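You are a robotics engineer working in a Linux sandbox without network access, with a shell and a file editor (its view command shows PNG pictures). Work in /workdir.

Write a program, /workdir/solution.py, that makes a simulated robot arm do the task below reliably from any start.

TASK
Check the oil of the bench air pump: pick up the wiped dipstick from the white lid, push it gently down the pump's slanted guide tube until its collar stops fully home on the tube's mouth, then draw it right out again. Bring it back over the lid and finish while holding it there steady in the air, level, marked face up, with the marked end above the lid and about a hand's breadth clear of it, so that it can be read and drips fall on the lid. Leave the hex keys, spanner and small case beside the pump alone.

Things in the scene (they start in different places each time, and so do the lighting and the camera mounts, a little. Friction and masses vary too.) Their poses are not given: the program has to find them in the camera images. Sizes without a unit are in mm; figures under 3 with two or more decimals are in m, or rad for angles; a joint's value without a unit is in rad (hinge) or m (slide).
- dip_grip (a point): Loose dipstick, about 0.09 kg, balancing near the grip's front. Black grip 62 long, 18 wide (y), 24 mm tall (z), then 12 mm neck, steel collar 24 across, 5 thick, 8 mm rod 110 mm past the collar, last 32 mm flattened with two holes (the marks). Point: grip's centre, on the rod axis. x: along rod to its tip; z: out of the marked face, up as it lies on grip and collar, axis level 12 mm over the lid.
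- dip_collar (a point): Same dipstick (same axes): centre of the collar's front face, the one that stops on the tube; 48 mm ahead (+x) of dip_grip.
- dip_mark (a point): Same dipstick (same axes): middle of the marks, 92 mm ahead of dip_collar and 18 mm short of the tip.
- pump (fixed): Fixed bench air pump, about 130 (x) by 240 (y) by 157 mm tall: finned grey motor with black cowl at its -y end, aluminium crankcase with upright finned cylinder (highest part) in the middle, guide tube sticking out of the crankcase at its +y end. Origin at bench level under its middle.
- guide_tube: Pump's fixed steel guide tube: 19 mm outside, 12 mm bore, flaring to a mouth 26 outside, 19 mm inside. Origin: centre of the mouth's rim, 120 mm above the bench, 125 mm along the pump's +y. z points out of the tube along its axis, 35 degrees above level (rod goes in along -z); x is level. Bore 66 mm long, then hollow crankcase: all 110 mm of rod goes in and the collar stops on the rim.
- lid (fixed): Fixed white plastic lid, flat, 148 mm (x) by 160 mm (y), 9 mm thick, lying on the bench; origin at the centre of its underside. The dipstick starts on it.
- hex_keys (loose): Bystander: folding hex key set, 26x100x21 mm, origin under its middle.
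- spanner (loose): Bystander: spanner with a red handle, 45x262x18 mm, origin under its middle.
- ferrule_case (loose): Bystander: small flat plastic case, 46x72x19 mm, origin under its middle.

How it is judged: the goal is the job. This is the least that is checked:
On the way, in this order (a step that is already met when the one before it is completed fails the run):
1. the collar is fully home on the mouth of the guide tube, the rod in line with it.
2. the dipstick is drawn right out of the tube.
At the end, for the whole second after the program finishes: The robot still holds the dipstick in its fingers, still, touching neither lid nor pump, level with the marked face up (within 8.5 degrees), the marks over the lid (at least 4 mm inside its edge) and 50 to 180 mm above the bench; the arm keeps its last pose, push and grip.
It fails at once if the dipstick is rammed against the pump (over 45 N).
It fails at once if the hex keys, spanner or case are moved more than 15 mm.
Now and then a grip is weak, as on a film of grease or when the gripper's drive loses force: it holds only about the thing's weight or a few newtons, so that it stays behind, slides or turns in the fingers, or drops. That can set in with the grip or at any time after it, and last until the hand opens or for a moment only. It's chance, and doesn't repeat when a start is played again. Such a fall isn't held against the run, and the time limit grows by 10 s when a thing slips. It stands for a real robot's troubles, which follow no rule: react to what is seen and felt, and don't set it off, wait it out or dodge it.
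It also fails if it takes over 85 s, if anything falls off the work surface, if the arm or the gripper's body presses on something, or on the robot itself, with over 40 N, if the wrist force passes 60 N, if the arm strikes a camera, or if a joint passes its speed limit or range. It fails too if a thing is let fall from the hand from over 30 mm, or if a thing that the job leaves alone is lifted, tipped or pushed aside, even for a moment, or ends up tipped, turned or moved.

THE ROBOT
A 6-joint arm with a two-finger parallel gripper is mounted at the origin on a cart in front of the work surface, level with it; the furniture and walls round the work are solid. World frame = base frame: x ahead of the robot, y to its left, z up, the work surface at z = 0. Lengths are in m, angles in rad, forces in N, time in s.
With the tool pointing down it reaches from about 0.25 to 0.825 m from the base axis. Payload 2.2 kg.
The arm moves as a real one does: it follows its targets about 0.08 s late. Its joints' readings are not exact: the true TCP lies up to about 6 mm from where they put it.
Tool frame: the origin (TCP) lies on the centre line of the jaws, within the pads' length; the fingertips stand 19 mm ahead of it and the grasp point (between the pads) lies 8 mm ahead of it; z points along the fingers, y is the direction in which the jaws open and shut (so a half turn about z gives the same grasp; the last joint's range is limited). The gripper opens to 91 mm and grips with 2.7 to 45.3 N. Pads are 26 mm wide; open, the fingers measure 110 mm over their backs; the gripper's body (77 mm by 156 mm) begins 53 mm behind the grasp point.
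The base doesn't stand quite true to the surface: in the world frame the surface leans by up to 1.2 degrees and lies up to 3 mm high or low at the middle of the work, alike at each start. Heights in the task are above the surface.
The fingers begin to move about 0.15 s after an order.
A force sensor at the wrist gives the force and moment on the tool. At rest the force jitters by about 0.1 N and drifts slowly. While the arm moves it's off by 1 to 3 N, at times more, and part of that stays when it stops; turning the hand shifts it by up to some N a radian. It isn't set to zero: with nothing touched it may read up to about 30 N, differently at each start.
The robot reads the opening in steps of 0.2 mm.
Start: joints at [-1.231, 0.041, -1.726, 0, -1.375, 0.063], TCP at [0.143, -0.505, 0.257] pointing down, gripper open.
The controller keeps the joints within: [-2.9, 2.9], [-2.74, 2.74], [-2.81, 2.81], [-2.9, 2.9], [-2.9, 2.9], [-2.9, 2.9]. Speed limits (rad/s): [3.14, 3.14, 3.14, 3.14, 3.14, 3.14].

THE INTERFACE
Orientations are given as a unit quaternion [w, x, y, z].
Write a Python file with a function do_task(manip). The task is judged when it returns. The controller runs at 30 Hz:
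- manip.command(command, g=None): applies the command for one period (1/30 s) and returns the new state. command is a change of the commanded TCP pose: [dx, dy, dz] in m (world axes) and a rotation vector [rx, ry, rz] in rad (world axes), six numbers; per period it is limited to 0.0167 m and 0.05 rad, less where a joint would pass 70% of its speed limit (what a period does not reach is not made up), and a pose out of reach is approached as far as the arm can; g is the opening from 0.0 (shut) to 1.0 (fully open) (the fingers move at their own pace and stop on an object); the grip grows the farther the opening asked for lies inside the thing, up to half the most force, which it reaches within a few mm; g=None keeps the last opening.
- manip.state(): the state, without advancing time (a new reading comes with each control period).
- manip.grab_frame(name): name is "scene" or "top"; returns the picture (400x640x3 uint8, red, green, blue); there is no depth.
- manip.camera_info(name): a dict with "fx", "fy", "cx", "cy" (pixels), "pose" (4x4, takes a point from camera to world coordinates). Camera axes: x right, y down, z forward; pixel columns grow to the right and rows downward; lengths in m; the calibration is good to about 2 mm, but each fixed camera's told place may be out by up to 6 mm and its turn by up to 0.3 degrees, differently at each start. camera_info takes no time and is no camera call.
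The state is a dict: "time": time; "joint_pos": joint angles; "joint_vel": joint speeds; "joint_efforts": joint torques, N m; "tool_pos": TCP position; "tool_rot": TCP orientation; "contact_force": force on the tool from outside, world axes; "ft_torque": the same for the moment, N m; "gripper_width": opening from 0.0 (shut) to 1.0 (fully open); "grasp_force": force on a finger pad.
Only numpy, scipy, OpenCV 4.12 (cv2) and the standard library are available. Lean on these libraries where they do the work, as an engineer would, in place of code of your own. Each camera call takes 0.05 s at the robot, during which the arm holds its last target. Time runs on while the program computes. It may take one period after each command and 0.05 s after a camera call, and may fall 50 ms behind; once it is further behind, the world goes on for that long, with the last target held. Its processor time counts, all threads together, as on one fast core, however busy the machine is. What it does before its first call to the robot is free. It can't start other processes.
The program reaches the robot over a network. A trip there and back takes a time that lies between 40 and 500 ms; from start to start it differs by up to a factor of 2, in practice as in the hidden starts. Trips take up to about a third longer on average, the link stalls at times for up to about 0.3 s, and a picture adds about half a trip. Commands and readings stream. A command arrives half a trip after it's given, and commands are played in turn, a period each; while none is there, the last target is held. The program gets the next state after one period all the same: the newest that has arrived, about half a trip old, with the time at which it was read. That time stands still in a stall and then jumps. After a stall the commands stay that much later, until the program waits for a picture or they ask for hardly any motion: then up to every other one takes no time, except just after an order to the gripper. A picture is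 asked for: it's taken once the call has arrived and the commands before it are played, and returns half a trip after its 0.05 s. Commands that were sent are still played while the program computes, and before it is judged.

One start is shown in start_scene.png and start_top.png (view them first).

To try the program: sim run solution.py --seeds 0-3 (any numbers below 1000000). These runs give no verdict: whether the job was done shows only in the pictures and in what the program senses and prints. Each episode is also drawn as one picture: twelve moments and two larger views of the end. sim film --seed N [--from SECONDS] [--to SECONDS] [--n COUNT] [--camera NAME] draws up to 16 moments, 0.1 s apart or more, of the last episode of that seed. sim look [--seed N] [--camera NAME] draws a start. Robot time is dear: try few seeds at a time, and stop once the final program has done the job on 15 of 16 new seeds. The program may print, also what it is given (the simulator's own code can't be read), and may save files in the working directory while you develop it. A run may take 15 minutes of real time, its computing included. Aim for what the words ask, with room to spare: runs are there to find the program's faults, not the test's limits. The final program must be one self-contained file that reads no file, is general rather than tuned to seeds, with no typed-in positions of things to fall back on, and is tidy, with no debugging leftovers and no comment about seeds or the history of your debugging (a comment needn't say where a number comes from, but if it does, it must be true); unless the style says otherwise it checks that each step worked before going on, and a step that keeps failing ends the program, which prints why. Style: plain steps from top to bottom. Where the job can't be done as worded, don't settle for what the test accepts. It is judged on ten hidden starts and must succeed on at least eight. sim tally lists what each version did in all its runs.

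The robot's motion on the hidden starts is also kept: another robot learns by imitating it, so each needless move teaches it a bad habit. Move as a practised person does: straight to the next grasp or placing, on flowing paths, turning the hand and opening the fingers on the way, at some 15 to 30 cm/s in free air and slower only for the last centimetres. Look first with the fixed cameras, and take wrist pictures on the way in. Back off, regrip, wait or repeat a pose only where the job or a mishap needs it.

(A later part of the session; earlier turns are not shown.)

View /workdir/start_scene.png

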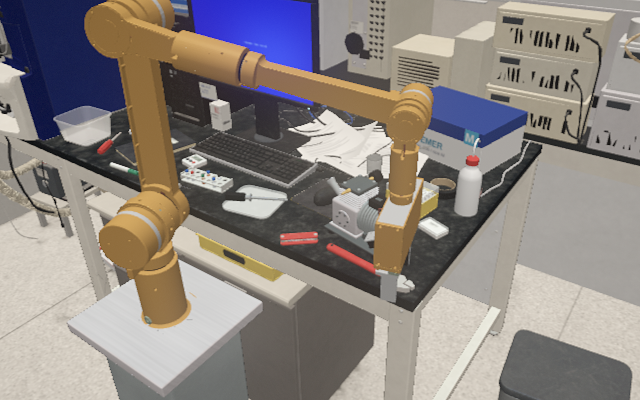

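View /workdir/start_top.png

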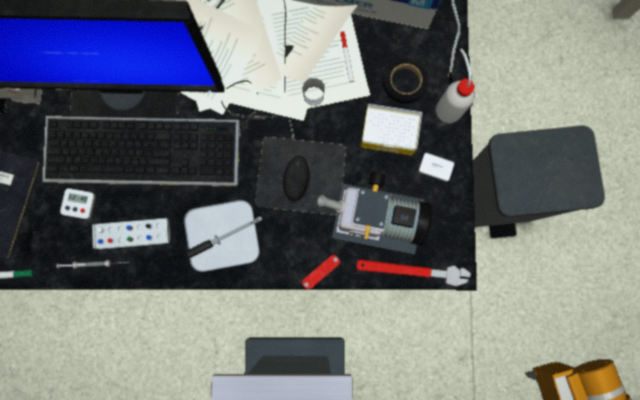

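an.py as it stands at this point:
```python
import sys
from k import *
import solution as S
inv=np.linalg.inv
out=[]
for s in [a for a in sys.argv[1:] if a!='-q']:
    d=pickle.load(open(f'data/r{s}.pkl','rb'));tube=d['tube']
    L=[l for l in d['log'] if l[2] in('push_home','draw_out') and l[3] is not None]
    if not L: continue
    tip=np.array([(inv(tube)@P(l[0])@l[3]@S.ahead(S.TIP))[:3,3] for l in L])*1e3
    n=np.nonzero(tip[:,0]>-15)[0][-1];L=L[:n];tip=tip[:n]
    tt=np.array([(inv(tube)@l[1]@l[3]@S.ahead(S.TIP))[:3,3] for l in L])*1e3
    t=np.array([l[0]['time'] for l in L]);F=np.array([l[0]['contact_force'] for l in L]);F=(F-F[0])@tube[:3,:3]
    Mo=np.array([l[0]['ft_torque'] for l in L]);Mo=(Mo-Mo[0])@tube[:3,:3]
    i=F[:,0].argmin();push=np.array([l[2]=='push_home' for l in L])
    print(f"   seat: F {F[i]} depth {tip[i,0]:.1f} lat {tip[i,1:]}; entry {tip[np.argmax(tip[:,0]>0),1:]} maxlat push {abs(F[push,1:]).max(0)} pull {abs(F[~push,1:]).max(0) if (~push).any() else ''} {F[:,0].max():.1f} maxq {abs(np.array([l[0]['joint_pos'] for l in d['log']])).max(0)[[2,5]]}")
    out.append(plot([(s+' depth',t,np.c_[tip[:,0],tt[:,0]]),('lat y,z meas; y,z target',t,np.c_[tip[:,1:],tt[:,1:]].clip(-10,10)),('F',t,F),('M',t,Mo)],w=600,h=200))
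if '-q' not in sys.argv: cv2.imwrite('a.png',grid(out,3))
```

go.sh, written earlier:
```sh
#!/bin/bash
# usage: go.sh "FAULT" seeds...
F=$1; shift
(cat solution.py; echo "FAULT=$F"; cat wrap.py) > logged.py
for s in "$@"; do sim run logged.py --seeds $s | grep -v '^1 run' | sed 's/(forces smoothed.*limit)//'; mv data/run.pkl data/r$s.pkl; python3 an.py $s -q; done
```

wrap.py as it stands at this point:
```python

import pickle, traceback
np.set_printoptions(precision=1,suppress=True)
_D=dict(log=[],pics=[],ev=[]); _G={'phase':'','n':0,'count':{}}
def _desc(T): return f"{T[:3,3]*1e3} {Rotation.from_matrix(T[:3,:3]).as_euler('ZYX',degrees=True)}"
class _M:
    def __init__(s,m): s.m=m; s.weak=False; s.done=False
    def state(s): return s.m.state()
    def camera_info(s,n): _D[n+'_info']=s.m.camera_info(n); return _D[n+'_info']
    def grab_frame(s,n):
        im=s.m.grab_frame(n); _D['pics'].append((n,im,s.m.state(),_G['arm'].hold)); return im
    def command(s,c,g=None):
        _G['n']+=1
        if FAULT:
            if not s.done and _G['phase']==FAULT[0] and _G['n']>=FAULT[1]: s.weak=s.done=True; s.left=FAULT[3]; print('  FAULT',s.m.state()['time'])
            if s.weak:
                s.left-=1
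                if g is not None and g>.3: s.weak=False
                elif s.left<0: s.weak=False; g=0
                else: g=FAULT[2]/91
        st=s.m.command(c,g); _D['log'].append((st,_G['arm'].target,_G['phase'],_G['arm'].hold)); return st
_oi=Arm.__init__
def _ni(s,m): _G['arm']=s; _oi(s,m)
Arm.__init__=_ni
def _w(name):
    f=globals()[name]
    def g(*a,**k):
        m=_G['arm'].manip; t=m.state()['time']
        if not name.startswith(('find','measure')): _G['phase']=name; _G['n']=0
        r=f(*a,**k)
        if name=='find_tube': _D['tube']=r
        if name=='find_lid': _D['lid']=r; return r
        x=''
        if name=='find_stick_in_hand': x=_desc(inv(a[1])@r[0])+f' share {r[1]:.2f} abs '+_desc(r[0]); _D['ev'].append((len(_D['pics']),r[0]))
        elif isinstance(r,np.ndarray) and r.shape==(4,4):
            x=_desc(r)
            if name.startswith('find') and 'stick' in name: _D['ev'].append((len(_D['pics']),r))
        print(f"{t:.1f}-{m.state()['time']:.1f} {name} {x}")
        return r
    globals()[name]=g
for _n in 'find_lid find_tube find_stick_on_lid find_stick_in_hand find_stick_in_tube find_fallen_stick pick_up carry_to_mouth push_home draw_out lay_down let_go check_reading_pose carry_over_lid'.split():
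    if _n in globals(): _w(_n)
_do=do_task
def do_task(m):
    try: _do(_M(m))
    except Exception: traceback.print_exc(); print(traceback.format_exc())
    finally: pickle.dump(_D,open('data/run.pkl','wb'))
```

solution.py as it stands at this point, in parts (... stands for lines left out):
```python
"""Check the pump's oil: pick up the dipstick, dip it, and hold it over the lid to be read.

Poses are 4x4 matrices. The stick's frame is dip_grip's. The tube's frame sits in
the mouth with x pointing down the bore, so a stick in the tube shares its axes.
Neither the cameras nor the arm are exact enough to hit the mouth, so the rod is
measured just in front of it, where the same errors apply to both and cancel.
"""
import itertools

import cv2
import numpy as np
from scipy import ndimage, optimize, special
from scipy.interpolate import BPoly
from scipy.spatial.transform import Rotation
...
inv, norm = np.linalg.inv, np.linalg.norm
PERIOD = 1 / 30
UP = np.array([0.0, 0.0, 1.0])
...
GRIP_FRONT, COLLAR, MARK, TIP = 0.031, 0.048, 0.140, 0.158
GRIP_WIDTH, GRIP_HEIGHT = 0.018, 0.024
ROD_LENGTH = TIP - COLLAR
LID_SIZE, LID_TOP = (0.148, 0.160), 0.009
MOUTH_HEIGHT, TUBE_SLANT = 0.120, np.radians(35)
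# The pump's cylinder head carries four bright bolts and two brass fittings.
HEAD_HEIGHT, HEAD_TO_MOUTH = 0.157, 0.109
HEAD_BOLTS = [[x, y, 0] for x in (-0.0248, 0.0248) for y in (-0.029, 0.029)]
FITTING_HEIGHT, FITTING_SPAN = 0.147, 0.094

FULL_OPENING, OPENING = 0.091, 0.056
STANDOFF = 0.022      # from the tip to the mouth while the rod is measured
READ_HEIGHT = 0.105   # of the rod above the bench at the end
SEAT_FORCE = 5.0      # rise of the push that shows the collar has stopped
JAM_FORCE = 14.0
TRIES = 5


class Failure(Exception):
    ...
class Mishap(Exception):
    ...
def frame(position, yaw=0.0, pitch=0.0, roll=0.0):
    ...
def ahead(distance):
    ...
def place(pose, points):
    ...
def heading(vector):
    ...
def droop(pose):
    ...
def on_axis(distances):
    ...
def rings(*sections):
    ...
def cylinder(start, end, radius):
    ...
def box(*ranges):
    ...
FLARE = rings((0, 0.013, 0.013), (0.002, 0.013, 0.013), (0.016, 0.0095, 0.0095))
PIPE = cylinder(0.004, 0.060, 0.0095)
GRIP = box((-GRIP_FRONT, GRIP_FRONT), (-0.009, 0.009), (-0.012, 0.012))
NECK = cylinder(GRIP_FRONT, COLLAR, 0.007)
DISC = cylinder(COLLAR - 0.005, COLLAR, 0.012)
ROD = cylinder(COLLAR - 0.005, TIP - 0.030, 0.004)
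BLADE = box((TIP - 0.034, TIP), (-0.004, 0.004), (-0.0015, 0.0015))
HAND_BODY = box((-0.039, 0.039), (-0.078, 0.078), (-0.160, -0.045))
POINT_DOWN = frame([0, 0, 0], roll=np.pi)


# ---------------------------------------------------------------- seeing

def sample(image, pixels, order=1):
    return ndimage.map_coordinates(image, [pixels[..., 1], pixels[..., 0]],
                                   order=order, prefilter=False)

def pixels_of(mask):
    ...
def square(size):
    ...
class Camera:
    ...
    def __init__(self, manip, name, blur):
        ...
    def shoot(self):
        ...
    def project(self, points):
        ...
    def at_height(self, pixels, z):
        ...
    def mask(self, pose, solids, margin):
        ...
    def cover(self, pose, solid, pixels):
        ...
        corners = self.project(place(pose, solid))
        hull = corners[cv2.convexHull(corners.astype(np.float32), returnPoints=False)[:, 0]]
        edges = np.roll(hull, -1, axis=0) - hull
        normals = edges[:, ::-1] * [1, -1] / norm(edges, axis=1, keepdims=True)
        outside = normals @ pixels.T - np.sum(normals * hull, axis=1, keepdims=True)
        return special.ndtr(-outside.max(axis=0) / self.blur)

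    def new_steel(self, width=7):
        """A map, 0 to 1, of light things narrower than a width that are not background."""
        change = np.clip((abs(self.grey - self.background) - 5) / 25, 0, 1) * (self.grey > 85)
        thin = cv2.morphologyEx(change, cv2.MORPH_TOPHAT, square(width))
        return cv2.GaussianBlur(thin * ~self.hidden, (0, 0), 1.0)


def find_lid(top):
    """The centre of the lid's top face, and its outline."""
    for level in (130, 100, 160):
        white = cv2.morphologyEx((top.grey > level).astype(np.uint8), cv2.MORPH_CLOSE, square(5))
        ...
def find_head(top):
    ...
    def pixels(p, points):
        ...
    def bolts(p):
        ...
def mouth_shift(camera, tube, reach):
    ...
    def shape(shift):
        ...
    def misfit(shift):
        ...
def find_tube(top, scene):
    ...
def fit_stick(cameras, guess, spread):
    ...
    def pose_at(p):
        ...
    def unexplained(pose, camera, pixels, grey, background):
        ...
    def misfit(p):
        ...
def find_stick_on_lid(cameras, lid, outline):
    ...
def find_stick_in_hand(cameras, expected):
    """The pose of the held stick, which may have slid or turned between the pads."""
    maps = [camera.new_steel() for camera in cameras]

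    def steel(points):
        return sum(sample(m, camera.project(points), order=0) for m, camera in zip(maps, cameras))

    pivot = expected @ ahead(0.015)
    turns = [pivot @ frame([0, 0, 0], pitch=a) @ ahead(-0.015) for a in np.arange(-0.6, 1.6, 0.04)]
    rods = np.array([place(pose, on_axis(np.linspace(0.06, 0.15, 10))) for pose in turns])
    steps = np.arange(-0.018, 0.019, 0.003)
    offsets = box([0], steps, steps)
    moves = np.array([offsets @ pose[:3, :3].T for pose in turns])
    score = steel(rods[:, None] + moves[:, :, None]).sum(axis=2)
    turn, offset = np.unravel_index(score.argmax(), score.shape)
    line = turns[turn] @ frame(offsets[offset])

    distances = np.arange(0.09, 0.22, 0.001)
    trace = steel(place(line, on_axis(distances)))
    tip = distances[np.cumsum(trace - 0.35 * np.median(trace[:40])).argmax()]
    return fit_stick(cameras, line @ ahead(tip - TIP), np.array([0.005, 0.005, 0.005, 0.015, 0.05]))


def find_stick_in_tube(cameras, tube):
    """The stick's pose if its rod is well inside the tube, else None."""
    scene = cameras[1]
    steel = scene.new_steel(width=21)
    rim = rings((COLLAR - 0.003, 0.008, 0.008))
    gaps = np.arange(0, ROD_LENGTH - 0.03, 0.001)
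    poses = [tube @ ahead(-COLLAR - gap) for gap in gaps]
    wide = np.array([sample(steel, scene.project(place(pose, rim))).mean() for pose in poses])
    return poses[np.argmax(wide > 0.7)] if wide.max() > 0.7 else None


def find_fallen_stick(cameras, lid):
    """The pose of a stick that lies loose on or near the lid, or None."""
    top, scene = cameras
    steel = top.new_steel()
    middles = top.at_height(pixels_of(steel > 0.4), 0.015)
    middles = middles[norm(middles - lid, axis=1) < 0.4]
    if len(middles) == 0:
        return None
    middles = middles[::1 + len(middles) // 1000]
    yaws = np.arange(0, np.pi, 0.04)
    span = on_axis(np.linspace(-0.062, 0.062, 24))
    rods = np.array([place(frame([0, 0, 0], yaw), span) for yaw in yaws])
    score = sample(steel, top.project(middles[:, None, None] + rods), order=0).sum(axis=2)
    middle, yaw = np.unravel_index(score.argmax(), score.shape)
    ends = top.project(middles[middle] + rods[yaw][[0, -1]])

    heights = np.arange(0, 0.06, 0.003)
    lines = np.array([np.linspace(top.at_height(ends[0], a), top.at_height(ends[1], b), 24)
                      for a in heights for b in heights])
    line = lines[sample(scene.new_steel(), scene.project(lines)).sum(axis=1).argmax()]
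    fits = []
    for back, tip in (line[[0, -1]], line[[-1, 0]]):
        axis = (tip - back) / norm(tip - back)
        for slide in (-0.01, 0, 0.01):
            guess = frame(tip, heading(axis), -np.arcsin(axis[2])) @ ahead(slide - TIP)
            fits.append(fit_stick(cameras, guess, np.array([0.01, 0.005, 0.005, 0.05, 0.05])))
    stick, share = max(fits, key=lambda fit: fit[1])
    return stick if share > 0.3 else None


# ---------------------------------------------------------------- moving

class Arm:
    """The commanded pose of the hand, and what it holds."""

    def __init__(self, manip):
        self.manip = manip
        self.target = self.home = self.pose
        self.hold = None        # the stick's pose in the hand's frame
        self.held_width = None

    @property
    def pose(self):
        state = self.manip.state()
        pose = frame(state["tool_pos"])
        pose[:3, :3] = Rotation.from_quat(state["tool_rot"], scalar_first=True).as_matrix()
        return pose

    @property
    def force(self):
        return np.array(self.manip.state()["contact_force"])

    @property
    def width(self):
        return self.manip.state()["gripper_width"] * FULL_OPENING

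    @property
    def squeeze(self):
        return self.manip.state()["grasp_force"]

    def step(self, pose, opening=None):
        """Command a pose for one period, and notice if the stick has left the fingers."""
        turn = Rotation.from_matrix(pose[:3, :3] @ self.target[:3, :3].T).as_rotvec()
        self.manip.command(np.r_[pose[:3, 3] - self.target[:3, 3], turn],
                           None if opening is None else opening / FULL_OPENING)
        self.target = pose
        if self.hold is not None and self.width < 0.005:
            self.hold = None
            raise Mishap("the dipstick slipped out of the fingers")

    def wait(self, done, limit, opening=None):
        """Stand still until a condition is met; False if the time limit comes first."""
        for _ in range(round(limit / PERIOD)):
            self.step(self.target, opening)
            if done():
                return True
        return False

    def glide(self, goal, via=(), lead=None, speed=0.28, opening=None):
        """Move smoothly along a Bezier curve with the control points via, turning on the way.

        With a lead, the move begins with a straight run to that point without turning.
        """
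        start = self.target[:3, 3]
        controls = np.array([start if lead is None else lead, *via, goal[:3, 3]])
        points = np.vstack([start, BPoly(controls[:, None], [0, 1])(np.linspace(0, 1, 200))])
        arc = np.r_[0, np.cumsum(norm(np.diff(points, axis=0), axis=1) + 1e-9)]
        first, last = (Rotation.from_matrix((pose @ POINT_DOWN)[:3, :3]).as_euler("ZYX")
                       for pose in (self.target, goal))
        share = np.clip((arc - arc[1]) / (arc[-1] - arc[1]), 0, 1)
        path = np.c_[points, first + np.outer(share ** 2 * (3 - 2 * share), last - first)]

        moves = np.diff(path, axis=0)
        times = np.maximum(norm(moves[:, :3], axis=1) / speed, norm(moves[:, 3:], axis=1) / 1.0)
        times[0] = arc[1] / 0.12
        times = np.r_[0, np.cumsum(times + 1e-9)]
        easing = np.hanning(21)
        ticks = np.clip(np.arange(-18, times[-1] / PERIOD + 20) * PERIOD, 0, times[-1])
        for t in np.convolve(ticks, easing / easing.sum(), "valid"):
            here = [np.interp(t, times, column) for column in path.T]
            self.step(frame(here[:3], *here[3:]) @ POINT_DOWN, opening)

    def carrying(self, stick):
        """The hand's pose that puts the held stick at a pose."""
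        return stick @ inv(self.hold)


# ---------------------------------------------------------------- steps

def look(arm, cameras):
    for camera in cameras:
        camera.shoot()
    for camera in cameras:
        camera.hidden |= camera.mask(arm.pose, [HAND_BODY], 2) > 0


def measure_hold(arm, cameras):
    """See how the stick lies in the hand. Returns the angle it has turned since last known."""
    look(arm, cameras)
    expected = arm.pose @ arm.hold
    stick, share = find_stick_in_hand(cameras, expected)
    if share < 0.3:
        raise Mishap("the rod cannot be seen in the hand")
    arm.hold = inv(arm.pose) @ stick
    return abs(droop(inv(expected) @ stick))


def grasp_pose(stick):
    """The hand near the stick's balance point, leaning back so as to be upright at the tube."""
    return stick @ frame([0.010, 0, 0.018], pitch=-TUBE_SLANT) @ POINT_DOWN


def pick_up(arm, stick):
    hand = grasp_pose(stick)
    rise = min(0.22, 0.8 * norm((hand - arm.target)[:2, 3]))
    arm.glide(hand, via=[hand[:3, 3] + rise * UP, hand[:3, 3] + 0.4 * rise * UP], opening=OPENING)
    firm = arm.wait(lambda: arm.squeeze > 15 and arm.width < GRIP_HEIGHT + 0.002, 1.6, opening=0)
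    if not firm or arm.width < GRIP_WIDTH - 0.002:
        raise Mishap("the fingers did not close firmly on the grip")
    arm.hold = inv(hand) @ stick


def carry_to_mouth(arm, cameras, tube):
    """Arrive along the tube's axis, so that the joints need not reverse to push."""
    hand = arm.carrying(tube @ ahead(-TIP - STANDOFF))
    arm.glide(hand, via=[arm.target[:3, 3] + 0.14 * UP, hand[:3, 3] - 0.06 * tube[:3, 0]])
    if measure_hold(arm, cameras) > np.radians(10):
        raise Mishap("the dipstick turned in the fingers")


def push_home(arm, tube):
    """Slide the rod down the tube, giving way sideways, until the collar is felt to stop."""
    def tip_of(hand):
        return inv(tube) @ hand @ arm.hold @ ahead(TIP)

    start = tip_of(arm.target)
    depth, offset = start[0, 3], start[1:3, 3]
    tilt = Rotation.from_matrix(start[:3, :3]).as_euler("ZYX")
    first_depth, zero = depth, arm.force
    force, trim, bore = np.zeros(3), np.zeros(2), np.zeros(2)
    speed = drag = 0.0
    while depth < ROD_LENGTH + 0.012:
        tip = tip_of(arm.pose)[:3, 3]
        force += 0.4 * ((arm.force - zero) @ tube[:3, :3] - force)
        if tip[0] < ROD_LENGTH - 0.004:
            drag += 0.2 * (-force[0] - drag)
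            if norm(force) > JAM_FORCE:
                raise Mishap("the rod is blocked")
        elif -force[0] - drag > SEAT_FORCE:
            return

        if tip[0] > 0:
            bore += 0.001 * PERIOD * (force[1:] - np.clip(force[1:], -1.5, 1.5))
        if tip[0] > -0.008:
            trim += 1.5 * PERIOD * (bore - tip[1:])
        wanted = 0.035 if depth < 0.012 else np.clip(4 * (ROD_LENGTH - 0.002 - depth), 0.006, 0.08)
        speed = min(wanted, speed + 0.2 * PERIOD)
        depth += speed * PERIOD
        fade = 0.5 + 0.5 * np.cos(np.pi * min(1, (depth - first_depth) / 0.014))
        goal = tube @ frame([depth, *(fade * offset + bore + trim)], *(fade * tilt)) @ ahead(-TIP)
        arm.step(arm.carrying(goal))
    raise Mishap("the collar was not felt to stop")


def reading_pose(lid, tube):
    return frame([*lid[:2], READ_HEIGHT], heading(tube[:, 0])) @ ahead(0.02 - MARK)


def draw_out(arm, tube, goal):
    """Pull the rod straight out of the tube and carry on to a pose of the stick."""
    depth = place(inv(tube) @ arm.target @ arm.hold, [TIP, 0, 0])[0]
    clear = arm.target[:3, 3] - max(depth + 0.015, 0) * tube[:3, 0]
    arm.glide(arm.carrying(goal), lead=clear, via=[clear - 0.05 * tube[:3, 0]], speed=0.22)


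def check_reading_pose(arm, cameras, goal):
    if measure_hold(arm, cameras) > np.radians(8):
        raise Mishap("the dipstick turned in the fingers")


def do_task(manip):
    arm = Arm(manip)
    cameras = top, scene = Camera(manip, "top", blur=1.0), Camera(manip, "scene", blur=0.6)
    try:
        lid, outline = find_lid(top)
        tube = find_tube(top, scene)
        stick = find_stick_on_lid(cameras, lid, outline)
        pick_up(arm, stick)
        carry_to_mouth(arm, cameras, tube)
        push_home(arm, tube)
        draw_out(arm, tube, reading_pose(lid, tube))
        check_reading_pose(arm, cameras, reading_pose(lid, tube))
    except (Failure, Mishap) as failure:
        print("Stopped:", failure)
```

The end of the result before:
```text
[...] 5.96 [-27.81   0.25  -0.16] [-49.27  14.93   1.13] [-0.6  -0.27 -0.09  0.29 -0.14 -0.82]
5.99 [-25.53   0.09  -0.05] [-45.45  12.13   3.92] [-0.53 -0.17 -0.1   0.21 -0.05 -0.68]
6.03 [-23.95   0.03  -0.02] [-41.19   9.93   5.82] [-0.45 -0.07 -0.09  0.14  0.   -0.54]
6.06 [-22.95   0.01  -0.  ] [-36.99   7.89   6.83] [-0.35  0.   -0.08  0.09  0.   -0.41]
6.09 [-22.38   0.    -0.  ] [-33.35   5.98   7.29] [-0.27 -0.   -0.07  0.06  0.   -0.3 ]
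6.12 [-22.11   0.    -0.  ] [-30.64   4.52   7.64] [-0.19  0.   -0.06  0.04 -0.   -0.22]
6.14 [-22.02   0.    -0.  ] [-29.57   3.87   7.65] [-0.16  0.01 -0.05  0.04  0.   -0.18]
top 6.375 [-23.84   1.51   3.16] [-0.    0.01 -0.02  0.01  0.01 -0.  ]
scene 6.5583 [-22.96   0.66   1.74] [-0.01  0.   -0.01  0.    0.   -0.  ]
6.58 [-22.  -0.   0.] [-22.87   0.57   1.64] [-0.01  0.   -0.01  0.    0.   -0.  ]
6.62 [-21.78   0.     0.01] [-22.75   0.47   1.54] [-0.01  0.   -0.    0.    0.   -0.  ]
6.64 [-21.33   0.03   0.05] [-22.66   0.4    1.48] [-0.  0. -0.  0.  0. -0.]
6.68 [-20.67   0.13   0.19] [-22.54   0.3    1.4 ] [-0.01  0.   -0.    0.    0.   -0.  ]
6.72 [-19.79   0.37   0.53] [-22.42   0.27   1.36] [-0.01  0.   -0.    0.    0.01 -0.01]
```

```bash
cd /workdir; cat > ed.py <<'E'
s=open('solution.py').read()
s=s[:s.index('def find_stick_in_tube')]
s=s.replace('''    def new_steel(self, width=7):
        """A map, 0 to 1, of light things narrower than a width that are not background."""
        change = np.clip((abs(self.grey - self.background) - 5) / 25, 0, 1) * (self.grey > 85)
        thin = cv2.morphologyEx(change, cv2.MORPH_TOPHAT, square(width))
        return cv2.GaussianBlur(thin * ~self.hidden, (0, 0), 1.0)
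''','''    def changes(self, width, dark=False):
        """A map, 0 to 1, of new light (or dark) things narrower than a width in pixels."""
        contrast = abs(self.grey - self.background) - 4
        change = np.clip(contrast / (10 if dark else 25), 0, 1) * ((self.grey < 85) == dark)
        thin = cv2.morphologyEx(change, cv2.MORPH_TOPHAT, square(width))
        return cv2.GaussianBlur(thin * ~self.hidden, (0, 0), 1.0)


def evidence(cameras, width, dark=False):
    """A function that tells, 0 to 1, how clearly something new is seen at world points."""
    maps = [camera.changes(width, dark) for camera in cameras]
    return lambda points: sum(sample(image, camera.project(points), order=0)
                              for image, camera in zip(maps, cameras)) / len(cameras)
''')
s=s.replace('''    maps = [camera.new_steel() for camera in cameras]

    def steel(points):
        return sum(sample(m, camera.project(points), order=0) for m, camera in zip(maps, cameras))

''','''    steel = evidence(cameras, 7)
''')
s=s.replace('READ_HEIGHT = 0.105 ','READ_HEIGHT = 0.105 ').replace('''POINT_DOWN = frame([0, 0, 0], roll=np.pi)
''','''POINT_DOWN = frame([0, 0, 0], roll=np.pi)
HALF_TURN = frame([0, 0, 0], yaw=np.pi)
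''')
s+='''def find_stick_in_tube(cameras, tube):
    """The pose of a stick left in the tube, sagging in the bore's clearance, or None."""
    steel = evidence(cameras, 15)
    sags = [tube @ frame([0.016, 0, -0.002], pitch=-a) for a in np.arange(0.04, 0.3, 0.015)]
    gaps = np.arange(0, 0.09, 0.001)
    backs = on_axis(-0.016 - COLLAR - gaps)

    def seen(solid):
        return np.array([steel(place(sag, backs[:, None] + solid)).mean(axis=1) for sag in sags])

    collar = rings((COLLAR - 0.002, 0.009, 0.009), (COLLAR - 0.008, 0.005, 0.005),
                   (GRIP_FRONT + 0.004, 0.004, 0.004))
    score = seen(collar) - seen(cylinder(0.012, GRIP_FRONT - 0.008, 0.003))
    sag, gap = np.unravel_index(score.argmax(), score.shape)
    return sags[sag] @ frame(backs[gap]) if score.max() > 0.5 else None


def find_loose_stick(cameras, lid):
    """The pose of a stick that was dropped or laid down on or near the lid, or None."""
    top, scene = cameras
    steel, black = evidence([top], 13), evidence([top], 15, dark=True)
    middles = top.at_height(pixels_of(top.changes(9) > 0.25), 0.02)
    middles = middles[norm(middles - lid, axis=1) < 0.4]
    if len(middles) == 0:
        return None

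    # Find the rod's line in the top picture, then the collar and the grip along it.
    middles = middles[::1 + len(middles) // 800]
    yaws = np.arange(0, np.pi, 0.04)
    span = on_axis(np.linspace(-0.06, 0.06, 20))
    rods = np.array([place(frame([0, 0, 0], yaw), span) for yaw in yaws])
    score = steel(middles[:, None, None] + rods).mean(axis=2)
    middle, yaw = np.unravel_index(score.argmax(), score.shape)
    rod = on_axis(np.linspace(GRIP_FRONT, TIP, 40))
    collar = np.vstack([box([0.035, 0.040], [-0.005, 0.005], [0]), box([0.0455], [-0.009, 0.009], [0])])
    grip = box(np.linspace(-0.028, 0.028, 12), [-0.004, 0.004], [0])

    def likeness(pose):
        return (2 * steel(place(pose, rod)).mean() + steel(place(pose, collar)).mean()
                + black(place(pose, grip)).mean())

    flat = max((frame(middles[middle], yaws[yaw] + turn) @ ahead(slide) for turn in (0, np.pi)
                for slide in np.arange(-0.14, -0.05, 0.0015)), key=likeness)

    # The scene picture gives the heights of the rod's two ends.
    ends = top.project(place(flat, rod[[0, -1]]))
    heights = np.arange(0, 0.06, 0.003)
    lines = np.array([np.linspace(top.at_height(ends[0], a), top.at_height(ends[1], b), 24)
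                      for a in heights + 0.006 for b in heights])
    line = lines[evidence([scene], 9)(lines).sum(axis=1).argmax()]
    axis = (line[-1] - line[0]) / norm(line[-1] - line[0])
    guess = frame(line[0], heading(axis), -np.arcsin(axis[2])) @ ahead(-GRIP_FRONT)
    stick, _ = fit_stick(cameras, guess, np.array([0.002, 0.004, 0.004, 0.04, 0.04]))
    if norm(place(stick, [COLLAR, 0, 0]) - lid) < 0.055:
        centre = top.at_height(top.project(stick[:3, 3]), LID_TOP + GRIP_HEIGHT / 2)
        stick = frame(centre, heading(stick[:, 0]))
    stick[2, 3] = max(stick[2, 3], GRIP_HEIGHT / 2)
    return stick if likeness(flat) > 1.5 else None


# ---------------------------------------------------------------- moving

class Arm:
    """The commanded pose of the hand, and what it holds."""

    def __init__(self, manip):
        self.manip = manip
        self.target = self.home = self.pose
        self.hold = None            # the stick's pose in the hand's frame
        self.hold_at_tube = None    # the same, as last seen in front of the tube

    @property
    def pose(self):
        state = self.manip.state()
        pose = frame(state["tool_pos"])
        pose[:3, :3] = Rotation.from_quat(state["tool_rot"], scalar_first=True).as_matrix()
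        return pose

    @property
    def force(self):
        return np.array(self.manip.state()["contact_force"])

    @property
    def width(self):
        return self.manip.state()["gripper_width"] * FULL_OPENING

    def is_gripping(self):
        return self.manip.state()["grasp_force"] > 14 and self.width < GRIP_HEIGHT + 0.002

    def is_still(self):
        return np.abs(self.manip.state()["joint_vel"]).max() < 0.03

    def carrying(self, stick):
        """The hand's pose that puts the held stick at a pose."""
        return stick @ inv(self.hold)

    def step(self, pose, opening=None):
        """Command a pose for one period, and notice if the stick has left the fingers."""
        turn = Rotation.from_matrix(pose[:3, :3] @ self.target[:3, :3].T).as_rotvec()
        self.manip.command(np.r_[pose[:3, 3] - self.target[:3, 3], turn],
                           None if opening is None else opening / FULL_OPENING)
        self.target = pose
        if self.hold is not None and self.width < 0.005:
            self.hold = None
            raise Mishap("the dipstick slipped out of the fingers")

    def wait(self, done, limit, opening=None):
        """Stand still until a condition is met; False if the time limit comes first."""
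        for _ in range(round(limit / PERIOD)):
            self.step(self.target, opening)
            if done():
                return True
        return False

    def glide(self, goal, via=(), lead=None, speed=0.22, opening=None):
        """Move smoothly along a Bezier curve with the control points via, turning on the way.

        With a lead, the move begins with a straight run to that point without turning.
        """
        start = self.target[:3, 3]
        controls = np.array([start if lead is None else lead, *via, goal[:3, 3]])
        points = np.vstack([start, BPoly(controls[:, None], [0, 1])(np.linspace(0, 1, 200))])
        arc = np.r_[0, np.cumsum(norm(np.diff(points, axis=0), axis=1) + 1e-9)]
        first, last = (Rotation.from_matrix((pose @ POINT_DOWN)[:3, :3]).as_euler("ZYX")
                       for pose in (self.target, goal))
        share = np.clip((arc - arc[1]) / (arc[-1] - arc[1]), 0, 1)
        path = np.c_[points, first + np.outer(share ** 2 * (3 - 2 * share), last - first)]

        speeds = np.minimum(speed, 0.05 + 5 * (arc[-1] - arc[1:]))
        speeds[0] = 0.12
        times = np.maximum(np.diff(arc) / speeds, norm(np.diff(path[:, 3:], axis=0), axis=1) / TURN_RATE)
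        times = np.r_[0, np.cumsum(times)]
        easing = np.hanning(17)[1:-1]
        ticks = np.arange(2 - len(easing), times[-1] / PERIOD + len(easing)) * PERIOD
        for t in np.convolve(np.clip(ticks, 0, times[-1]), easing / easing.sum(), "valid"):
            here = [np.interp(t, times, column) for column in path.T]
            self.step(frame(here[:3], *here[3:]) @ POINT_DOWN, opening)


def grasp_pose(stick, lean=TUBE_SLANT):
    """The hand near the stick's balance point, leaning back so as to be upright at the tube."""
    pads = frame([0.015, 0, 0.006 + 0.01 * np.sin(lean)], pitch=-lean)
    return stick @ pads @ frame(0.008 * UP) @ POINT_DOWN


def lean_of(hold):
    """How far the hand leans back from square to the stick it holds."""
    return np.arctan2(hold[2, 0], -hold[2, 2])


def in_tube(stick, tube):
    tip, collar = place(inv(tube) @ stick, on_axis([TIP, COLLAR]))
    return tip[0] > 0 and norm(tip[1:]) < 0.02 and norm(collar[1:]) < 0.04


def fouls_pump(hand, tube):
    """Whether the hand's body or the wrist would come close to the pump."""
    pump = frame([*tube[:2, 3], 0], heading(tube[:, 0]))
    body = box([-0.04, 0, 0.04], np.linspace(-0.08, 0.08, 5), np.linspace(-0.25, -0.045, 8))
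    points = place(inv(pump) @ hand, body)
    return np.all((points > [-0.015, -0.08, 0]) & (points < [0.26, 0.08, 0.17]), axis=1).any()


# ---------------------------------------------------------------- steps

def look(arm, cameras):
    """Take both pictures as soon as the arm has come to rest."""
    arm.wait(arm.is_still, 1.5)
    for camera in cameras:
        camera.shoot()
        camera.hidden |= camera.mask(arm.pose, [HAND_BODY], 2) > 0


def check_hold(arm, cameras):
    """Measure how the stick lies in the hand, and make sure that it has not slipped."""
    look(arm, cameras)
    expected = arm.pose @ arm.hold
    stick, share = find_stick_in_hand(cameras, expected)
    if share < 0.3:
        raise Mishap("the rod cannot be seen in the hand")
    arm.hold = inv(arm.pose) @ stick
    change = inv(expected) @ stick
    if abs(droop(change)) > np.radians(6) or abs(change[0, 3]) > 0.015 or not arm.is_gripping():
        raise Mishap("the dipstick is slipping in the fingers")


def close_on(arm, stick, hand):
    """Come down over the grip in one sweep and shut the fingers on it."""
    rise = min(0.18, 0.04 + 0.5 * norm((hand - arm.target)[:2, 3])) * UP
    arm.glide(hand, via=[hand[:3, 3] + rise, hand[:3, 3] + 0.4 * rise], speed=0.28, opening=OPENING)
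    if not arm.wait(arm.is_gripping, 2.0, opening=0) or arm.width < GRIP_WIDTH - 0.002:
        raise Mishap("the fingers did not close firmly on the grip")
    arm.hold = inv(hand) @ stick


def pick_up(arm, stick, tube):
    """Grasp a lying stick."""
    cramped = fouls_pump(grasp_pose(stick), tube)
    hand = grasp_pose(stick, lean=0.0) if cramped else grasp_pose(stick)
    if fouls_pump(hand, tube):
        raise Failure("the dipstick lies too close to the pump to be grasped")
    if abs(heading(hand[:, 0]) - heading(hand[:, 3])) > WRIST_RANGE:
        hand = hand @ HALF_TURN
    close_on(arm, stick, hand)
    if cramped:
        raise Mishap("there was no room for a leaning grasp")


def pick_up_in_tube(arm, stick, tube):
    """Grasp a stick that was left in the tube, and line it up with the bore again."""
    close_on(arm, stick, stick @ inv(arm.hold_at_tube))
    along = min((inv(tube) @ stick)[0, 3], -COLLAR - 0.010)
    arm.glide(arm.carrying(tube @ ahead(along)), speed=0.04)
    arm.wait(arm.is_still, 1.5)


def carry_to_mouth(arm, tube):
    """Lift the stick and bring its tip in front of the mouth, arriving along the tube's axis."""
    hand = arm.carrying(tube @ ahead(-TIP - STANDOFF))
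    if norm(place(arm.target @ arm.hold, [TIP, 0, 0])[:2] - tube[:2, 3]) < 0.04:
        back = frame([0, 0, 0], heading(tube[:, 0]))[:3, 0] * -0.07
        arm.glide(frame(back + 0.17 * UP) @ arm.target, via=[arm.target[:3, 3] + back + 0.07 * UP])
    rise = 0.6 * (hand - arm.target)[2, 3] * UP
    arm.glide(hand, via=[arm.target[:3, 3] + rise, hand[:3, 3] - 0.04 * tube[:3, 0]])


def push_in(arm, tube):
    """Slide the rod down the tube, giving way sideways, until the collar is felt to stop.

    Returns the depth of the tip at the stop, or None if it was blocked or never stopped.
    """
    def tip_of(hand):
        return inv(tube) @ hand @ arm.hold @ ahead(TIP)

    start = tip_of(arm.target)
    depth, offset = start[0, 3], start[1:3, 3]
    tilt = Rotation.from_matrix(start[:3, :3]).as_euler("ZYX")
    zero, force = arm.force, np.zeros(3)
    bore = np.zeros(2)      # where the bore is felt to be
    trim = np.zeros(2)      # makes up for the joints' friction
    speed = drag = 0.0
    while depth < ROD_LENGTH + 0.025:
        tip = tip_of(arm.pose)[:3, 3]
        force += 0.4 * ((arm.force - zero) @ tube[:3, :3] - force)
        if tip[0] < ROD_LENGTH - 0.004:
            drag += 0.1 * (-force[0] - drag)
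            if norm(force) > JAM_FORCE:
                return None
        elif -force[0] - drag > SEAT_FORCE:
            return tip[0]

        if tip[0] > 0:
            bore += 0.0006 * PERIOD * (force[1:] - np.clip(force[1:], -1, 1))
        if tip[0] > -0.008:
            trim += 1.0 * PERIOD * (bore - tip[1:])
        wanted = 0.03 if depth < 0.010 else np.clip(4 * (ROD_LENGTH - 0.001 - depth), 0.005, 0.08)
        speed = min(wanted, speed + 0.2 * PERIOD)
        depth += speed * PERIOD
        fade = 0.5 + 0.5 * np.cos(np.pi * min(1, (depth - start[0, 3]) / 0.012))
        goal = tube @ frame([depth, *(fade * offset + bore + trim)], *(fade * tilt)) @ ahead(-TIP)
        arm.step(arm.carrying(goal))
    return None


def dip(arm, cameras, tube):
    """Push the stick home; if it will not go, back off and take aim again."""
    for _ in range(3):
        if not in_tube(arm.target @ arm.hold, tube):
            check_hold(arm, cameras)
            arm.hold_at_tube = arm.hold
        depth = push_in(arm, tube)
        if depth is None:
            arm.glide(arm.carrying(tube @ ahead(-TIP - STANDOFF)), speed=0.1)
        elif depth < ROD_LENGTH + 0.005:
            return
        else:
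            let_go(arm)
            raise Mishap("the fingers slid along the grip")
    raise Failure("the rod will not go down the tube")


def hold_over_lid(arm, cameras, lid, tube):
    """Draw the stick out of the tube, or lift it, and hold its marks level above the lid."""
    goal = frame([*lid[:2], READ_HEIGHT], heading(tube[:, 0])) @ ahead(0.015 - MARK)
    if arm.width > (GRIP_WIDTH + GRIP_HEIGHT) / 2:
        # It was picked up lying on its side: roll the hand toward the robot.
        goal = goal @ frame(0.025 * UP, roll=np.copysign(np.pi / 2, goal[:2, 1] @ lid[:2]))
    stick, here, out = arm.target @ arm.hold, arm.target[:3, 3], -tube[:3, 0]
    if in_tube(stick, tube):
        clear = here + (place(inv(tube) @ stick, [TIP, 0, 0])[0] + 0.012) * out
        arm.glide(arm.carrying(goal), lead=clear, via=[clear + 0.05 * out])
    else:
        arm.glide(arm.carrying(goal), via=[here + 0.13 * UP])
    check_hold(arm, cameras)
    if abs(droop(arm.pose @ arm.hold)) > np.radians(3):
        arm.glide(arm.carrying(goal))
        check_hold(arm, cameras)


def let_go(arm):
    arm.hold = None
    if not arm.wait(lambda: arm.width > OPENING - 0.015, 3.0, opening=OPENING):
        raise Failure("the fingers do not open")


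def lay_down(arm, lid, tube):
    """Put the stick on the lid; one that hangs is set on its tip and swung down about it."""
    lean = lean_of(arm.hold)
    hang = np.clip(lean - TUBE_SLANT, 0, np.pi / 2)
    rest = frame(lid + (GRIP_HEIGHT / 2 + 0.005) * UP, heading(tube[:, 0])) @ ahead(0.085 - TIP)
    hand = grasp_pose(rest, np.clip(lean, 0, TUBE_SLANT))
    if arm.hold[1, 1] > 0:
        hand = hand @ HALF_TURN
    height = (0.025 + MARK * np.sin(hang)) * UP
    above = frame(height + (MARK * (1 - np.cos(hang)) - 0.06 * np.sin(hang)) * rest[:3, 0]) @ hand
    arm.glide(above, via=[arm.target[:3, 3] + 0.05 * UP, above[:3, 3] + 0.06 * UP])
    arm.glide(hand, via=[hand[:3, 3] + 0.5 * height - 0.04 * np.sin(hang) * rest[:3, 0]], speed=0.08)


def recover(arm, cameras, lid, tube):
    """Free the hand, draw it back and find the stick again."""
    if arm.hold is not None:
        with contextlib.suppress(Mishap):
            lay_down(arm, lid, tube)
    let_go(arm)
    aside = grasp_pose(frame(lid + 0.17 * UP, heading(tube[:, 0])) @ ahead(-MARK))
    for vantage in (aside, arm.home):
        arm.glide(vantage, via=[arm.target[:3, 3] + 0.08 * UP])
        look(arm, cameras)
        stick = None if arm.hold_at_tube is None else find_stick_in_tube(cameras, tube)
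        if stick is None:
            stick = find_loose_stick(cameras, lid)
        if stick is not None:
            return stick
    raise Failure("the dipstick cannot be found again")


def check_oil(manip):
    arm = Arm(manip)
    cameras = top, scene = Camera(manip, "top", blur=1.0), Camera(manip, "scene", blur=0.6)
    lid, outline = find_lid(top)
    tube = find_tube(top, scene)
    stick = find_stick_on_lid(cameras, lid, outline)

    dipped = False
    for attempt in range(TRIES):
        if attempt:
            stick = recover(arm, cameras, lid, tube)
        try:
            if in_tube(stick, tube):
                pick_up_in_tube(arm, stick, tube)
            else:
                pick_up(arm, stick, tube)
                if not dipped:
                    carry_to_mouth(arm, tube)
            if not dipped:
                dip(arm, cameras, tube)
                dipped = True
            hold_over_lid(arm, cameras, lid, tube)
            return
        except Mishap as mishap:
            print("Mishap:", mishap)
    raise Failure(f"{TRIES} grasps in a row went wrong")


def do_task(manip):
    try:
        check_oil(manip)
        print("Done: the dipstick has been dipped and is held level over the lid.")
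    except Failure as failure:
        print("Stopped:", failure)
'''
s=s.replace('import itertools','import contextlib\nimport itertools').replace('TRIES = 5','''TURN_RATE = 1.0
WRIST_RANGE = 2.45    # of the hand's heading from the arm's, short of the last joint's limit
TRIES = 4''')
open('solution.py','w').write(s)
E
python3 ed.py
sed -i 's/push_home draw_out/push_in hold_over_lid pick_up_in_tube/' wrap.py; sed -i 's/push_home/push_in/g; s/draw_out/hold_over_lid/g' an.py
./go.sh None 1 2 3 4 5 6; python3 an.py 1 2 3 4 5 6 >/dev/null
```

View /workdir/a.png

```text
seed 1: ran (25.66 s, 0.15 s of it while the program computed)
  peaks : {'wrist_N': 13.24, 'joint_speed': 0.44}
  printed:
    0.3-0.3 find_tube [450.3 -82.3 120. ] [-71.9  35.    0. ]
    0.3-0.4 find_stick_on_lid [474.2 145.4  21. ] [-91.5   0.   -0. ]
    0.4-4.6 pick_up 
    4.6-6.4 carry_to_mouth 
    6.8-6.8 find_stick_in_hand [-1.1 -4.7 -5. ] [-0.7  1.4 -0. ] share 0.96 abs [398.8  59.8 221.5] [-72.8  36.3  -0.5]
    6.8-12.0 push_in 
    12.0-12.6 let_go 
    Mishap: the fingers slid along the grip
    12.6-12.6 let_go 
    15.2-15.2 find_stick_in_tube [437.3 -42.4 143.8] [-71.9  32.7   0. ]
    15.2-18.6 pick_up_in_tube 
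    18.6-20.0 push_in 
    23.1-23.1 find_stick_in_hand [-1.4 -1.4  3.9] [-0.2 -2.9  0. ] share 0.87 abs [426.8 215.6 110.1] [-72.2  -3.   -0. ]
    24.3-24.3 find_stick_in_hand [-0.5  1.1 -0.5] [0.1 0.4 0. ] share 0.82 abs [429.8 216.2 105.4] [-71.9   0.3   0. ]
    20.0-24.3 hold_over_lid 
    Done: the dipstick has been dipped and is held level over the lid.
seed 1 drawn, picture: /workdir/pics/film_18_1.png
   seat: F [-9.97 -2.77 -0.24] depth 110.0 lat [1.26 0.45]; entry [0.49 1.48] maxlat push [4.25 4.53] pull [3.03 2.47] 2.0 maxq [2.29 2.46]
seed 2: ran (15.77 s, 0.11 s of it while the program computed)
  peaks : {'wrist_N': 9.75, 'joint_speed': 0.4}
  printed:
    0.5-0.5 find_tube [ 529.8 -101.9  120. ] [-105.6   35.     0. ]
    0.5-0.5 find_stick_on_lid [469.9 195.   21. ] [-76.6   0.    0. ]
    0.5-4.9 pick_up 
    4.9-6.9 carry_to_mouth 
    7.4-7.4 find_stick_in_hand [-2.1  3.2 -2.7] [-0.5  0.8 -0. ] share 0.92 abs [573.7  42.3 223.6] [-106.2   35.7   -0.4]
    7.4-10.9 push_in 
    14.3-14.4 find_stick_in_hand [ 0.3 -0.9  7.5] [0.1 0.9 0. ] share 0.87 abs [507.2 258.6 113.7] [-105.5    0.8    0.1]
    10.9-14.4 hold_over_lid 
    Done: the dipstick has been dipped and is held level over the lid.
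seed 2 drawn, picture: /workdir/pics/film_19_2.png
   seat: F [-10.15  -1.02   1.5 ] depth 108.9 lat [ 2.19 -2.2 ]; entry [0.12 0.92] maxlat push [4.51 3.4 ] pull [5.83 5.39] 2.5 maxq [2.32 2.59]
seed 3: ran (15.5 s, 0.11 s of it while the program computed)
  peaks : {'wrist_N': 13.22, 'joint_speed': 0.46}
  printed:
    0.3-0.3 find_tube [ 464.  -131.4  120. ] [-86.  35.   0.]
    0.3-0.4 find_stick_on_lid [484.3 133.1  21. ] [-98.8   0.    0. ]
    0.4-4.6 pick_up 
    4.6-6.4 carry_to_mouth 
    6.8-6.8 find_stick_in_hand [-2.  -5.2  2.8] [-1.   1.1 -0.1] share 0.94 abs [449.8  15.2 229.8] [-87.1  36.   -0.5]
    6.8-10.8 push_in 
    14.1-14.2 find_stick_in_hand [-0.2  1.2 -3.1] [ 0.3 -0.4 -0. ] share 0.68 abs [457.2 208.6 102.9] [-85.8  -0.5  -0. ]
    10.8-14.2 hold_over_lid 
    Done: the dipstick has been dipped and is held level over the lid.
seed 3 drawn, picture: /workdir/pics/film_20_3.png
   seat: F [-13.29  -0.98   4.52] depth 110.8 lat [ 0.35 -1.03]; entry [0.05 1.05] maxlat push [1.22 1.99] pull [2.85 4.52] 1.9 maxq [2.26 2.51]
seed 4: ran (15.26 s, 0.17 s of it while the program computed)
  peaks : {'wrist_N': 8.62, 'joint_speed': 0.42}
  printed:
    0.4-0.4 find_tube [511.8 -81.  120. ] [-101.1   35.     0. ]
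    0.4-0.4 find_stick_on_lid [462.5 177.1  21. ] [-80.6   0.    0. ]
    0.4-4.8 pick_up 
    4.8-6.6 carry_to_mouth 
    7.1-7.1 find_stick_in_hand [ 0.3 -6.9 -3. ] [-0.9  0.3 -0. ] share 0.86 abs [534.2  66.3 222.6] [-102.1   35.3   -0.5]
    7.1-10.7 push_in 
    13.8-13.9 find_stick_in_hand [-0.2  0.5  3.1] [-0.1 -0.4 -0. ] share 0.89 abs [498.9 237.8 109.3] [-101.3   -0.5   -0. ]
    10.7-13.9 hold_over_lid 
    Done: the dipstick has been dipped and is held level over the lid.
seed 4 drawn, picture: /workdir/pics/film_21_4.png
   seat: F [-9.32 -1.59  0.89] depth 109.3 lat [ 1.05 -0.93]; entry [-0.07  0.27] maxlat push [3.51 2.81] pull [6.34 6.22] 2.5 maxq [2.32 2.52]
seed 5: ran (15.36 s, 0.19 s of it while the program computed)
  peaks : {'wrist_N': 11.63, 'joint_speed': 0.49}
  printed:
    0.5-0.5 find_tube [526.  -93.2 120. ] [-98.6  35.    0. ]
    0.5-0.6 find_stick_on_lid [477.9 147.1  21. ] [-114.    0.    0.]
    0.6-4.8 pick_up 
    4.8-6.6 carry_to_mouth 
    7.1-7.1 find_stick_in_hand [-2.  -2.9  0.6] [-1.1  0.2  0. ] share 0.89 abs [545.7  54.1 226.3] [-99.9  35.1  -0.7]
    7.1-10.8 push_in 
    13.9-14.0 find_stick_in_hand [ 0.9 -0.3  0.4] [ 0.8 -1.6 -0. ] share 0.88 abs [482.2 205.7 106.7] [-98.   -1.7  -0.1]
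    10.8-14.0 hold_over_lid 
    Done: the dipstick has been dipped and is held level over the lid.
seed 5 drawn, picture: /workdir/pics/film_22_5.png
   seat: F [-12.38  -1.01   3.25] depth 108.7 lat [ 0.96 -0.86]; entry [0.1 0.9] maxlat push [1.42 1.16] pull [6.15 6.51] 2.5 maxq [2.26 2.67]
seed 6: ran (26.02 s, 0.17 s of it while the program computed)
  peaks : {'wrist_N': 13.14, 'joint_speed': 0.4}
  printed:
    0.4-0.4 find_tube [ 504.8 -121.   120. ] [-94.7  35.    0. ]
    0.4-0.4 find_stick_on_lid [492.4 159.9  21. ] [-80.8   0.   -0. ]
    0.4-4.9 pick_up 
    4.9-6.7 carry_to_mouth 
    7.1-7.1 find_stick_in_hand [ 0.1 -4.2  2. ] [-0.5  0.7 -0. ] share 0.88 abs [513.2  25.  226.4] [-95.3  35.6  -0.3]
    7.1-12.7 push_in 
    12.7-13.3 let_go 
    Mishap: the fingers slid along the grip
    13.3-13.4 let_go 
    16.4-16.4 find_stick_in_tube [508.3 -78.4 144.3] [-94.7  32.7   0. ]
    16.4-20.1 pick_up_in_tube 
    20.1-21.2 push_in 
    24.6-24.7 find_stick_in_hand [ 3.3 -0.4  2.4] [-0.3 -0.3 -0. ] share 0.88 abs [500.3 230.3 108.4] [-95.1  -0.4   0. ]
    21.2-24.7 hold_over_lid 
    Done: the dipstick has been dipped and is held level over the lid.
seed 6 drawn, picture: /workdir/pics/film_23_6.png
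   seat: F [-8.64 -2.67 -0.21] depth 107.5 lat [1.75 1.88]; entry [0.11 0.98] maxlat push [3.41 4.69] pull [2.68 1.35] 1.0 maxq [2.29 2.46]
```

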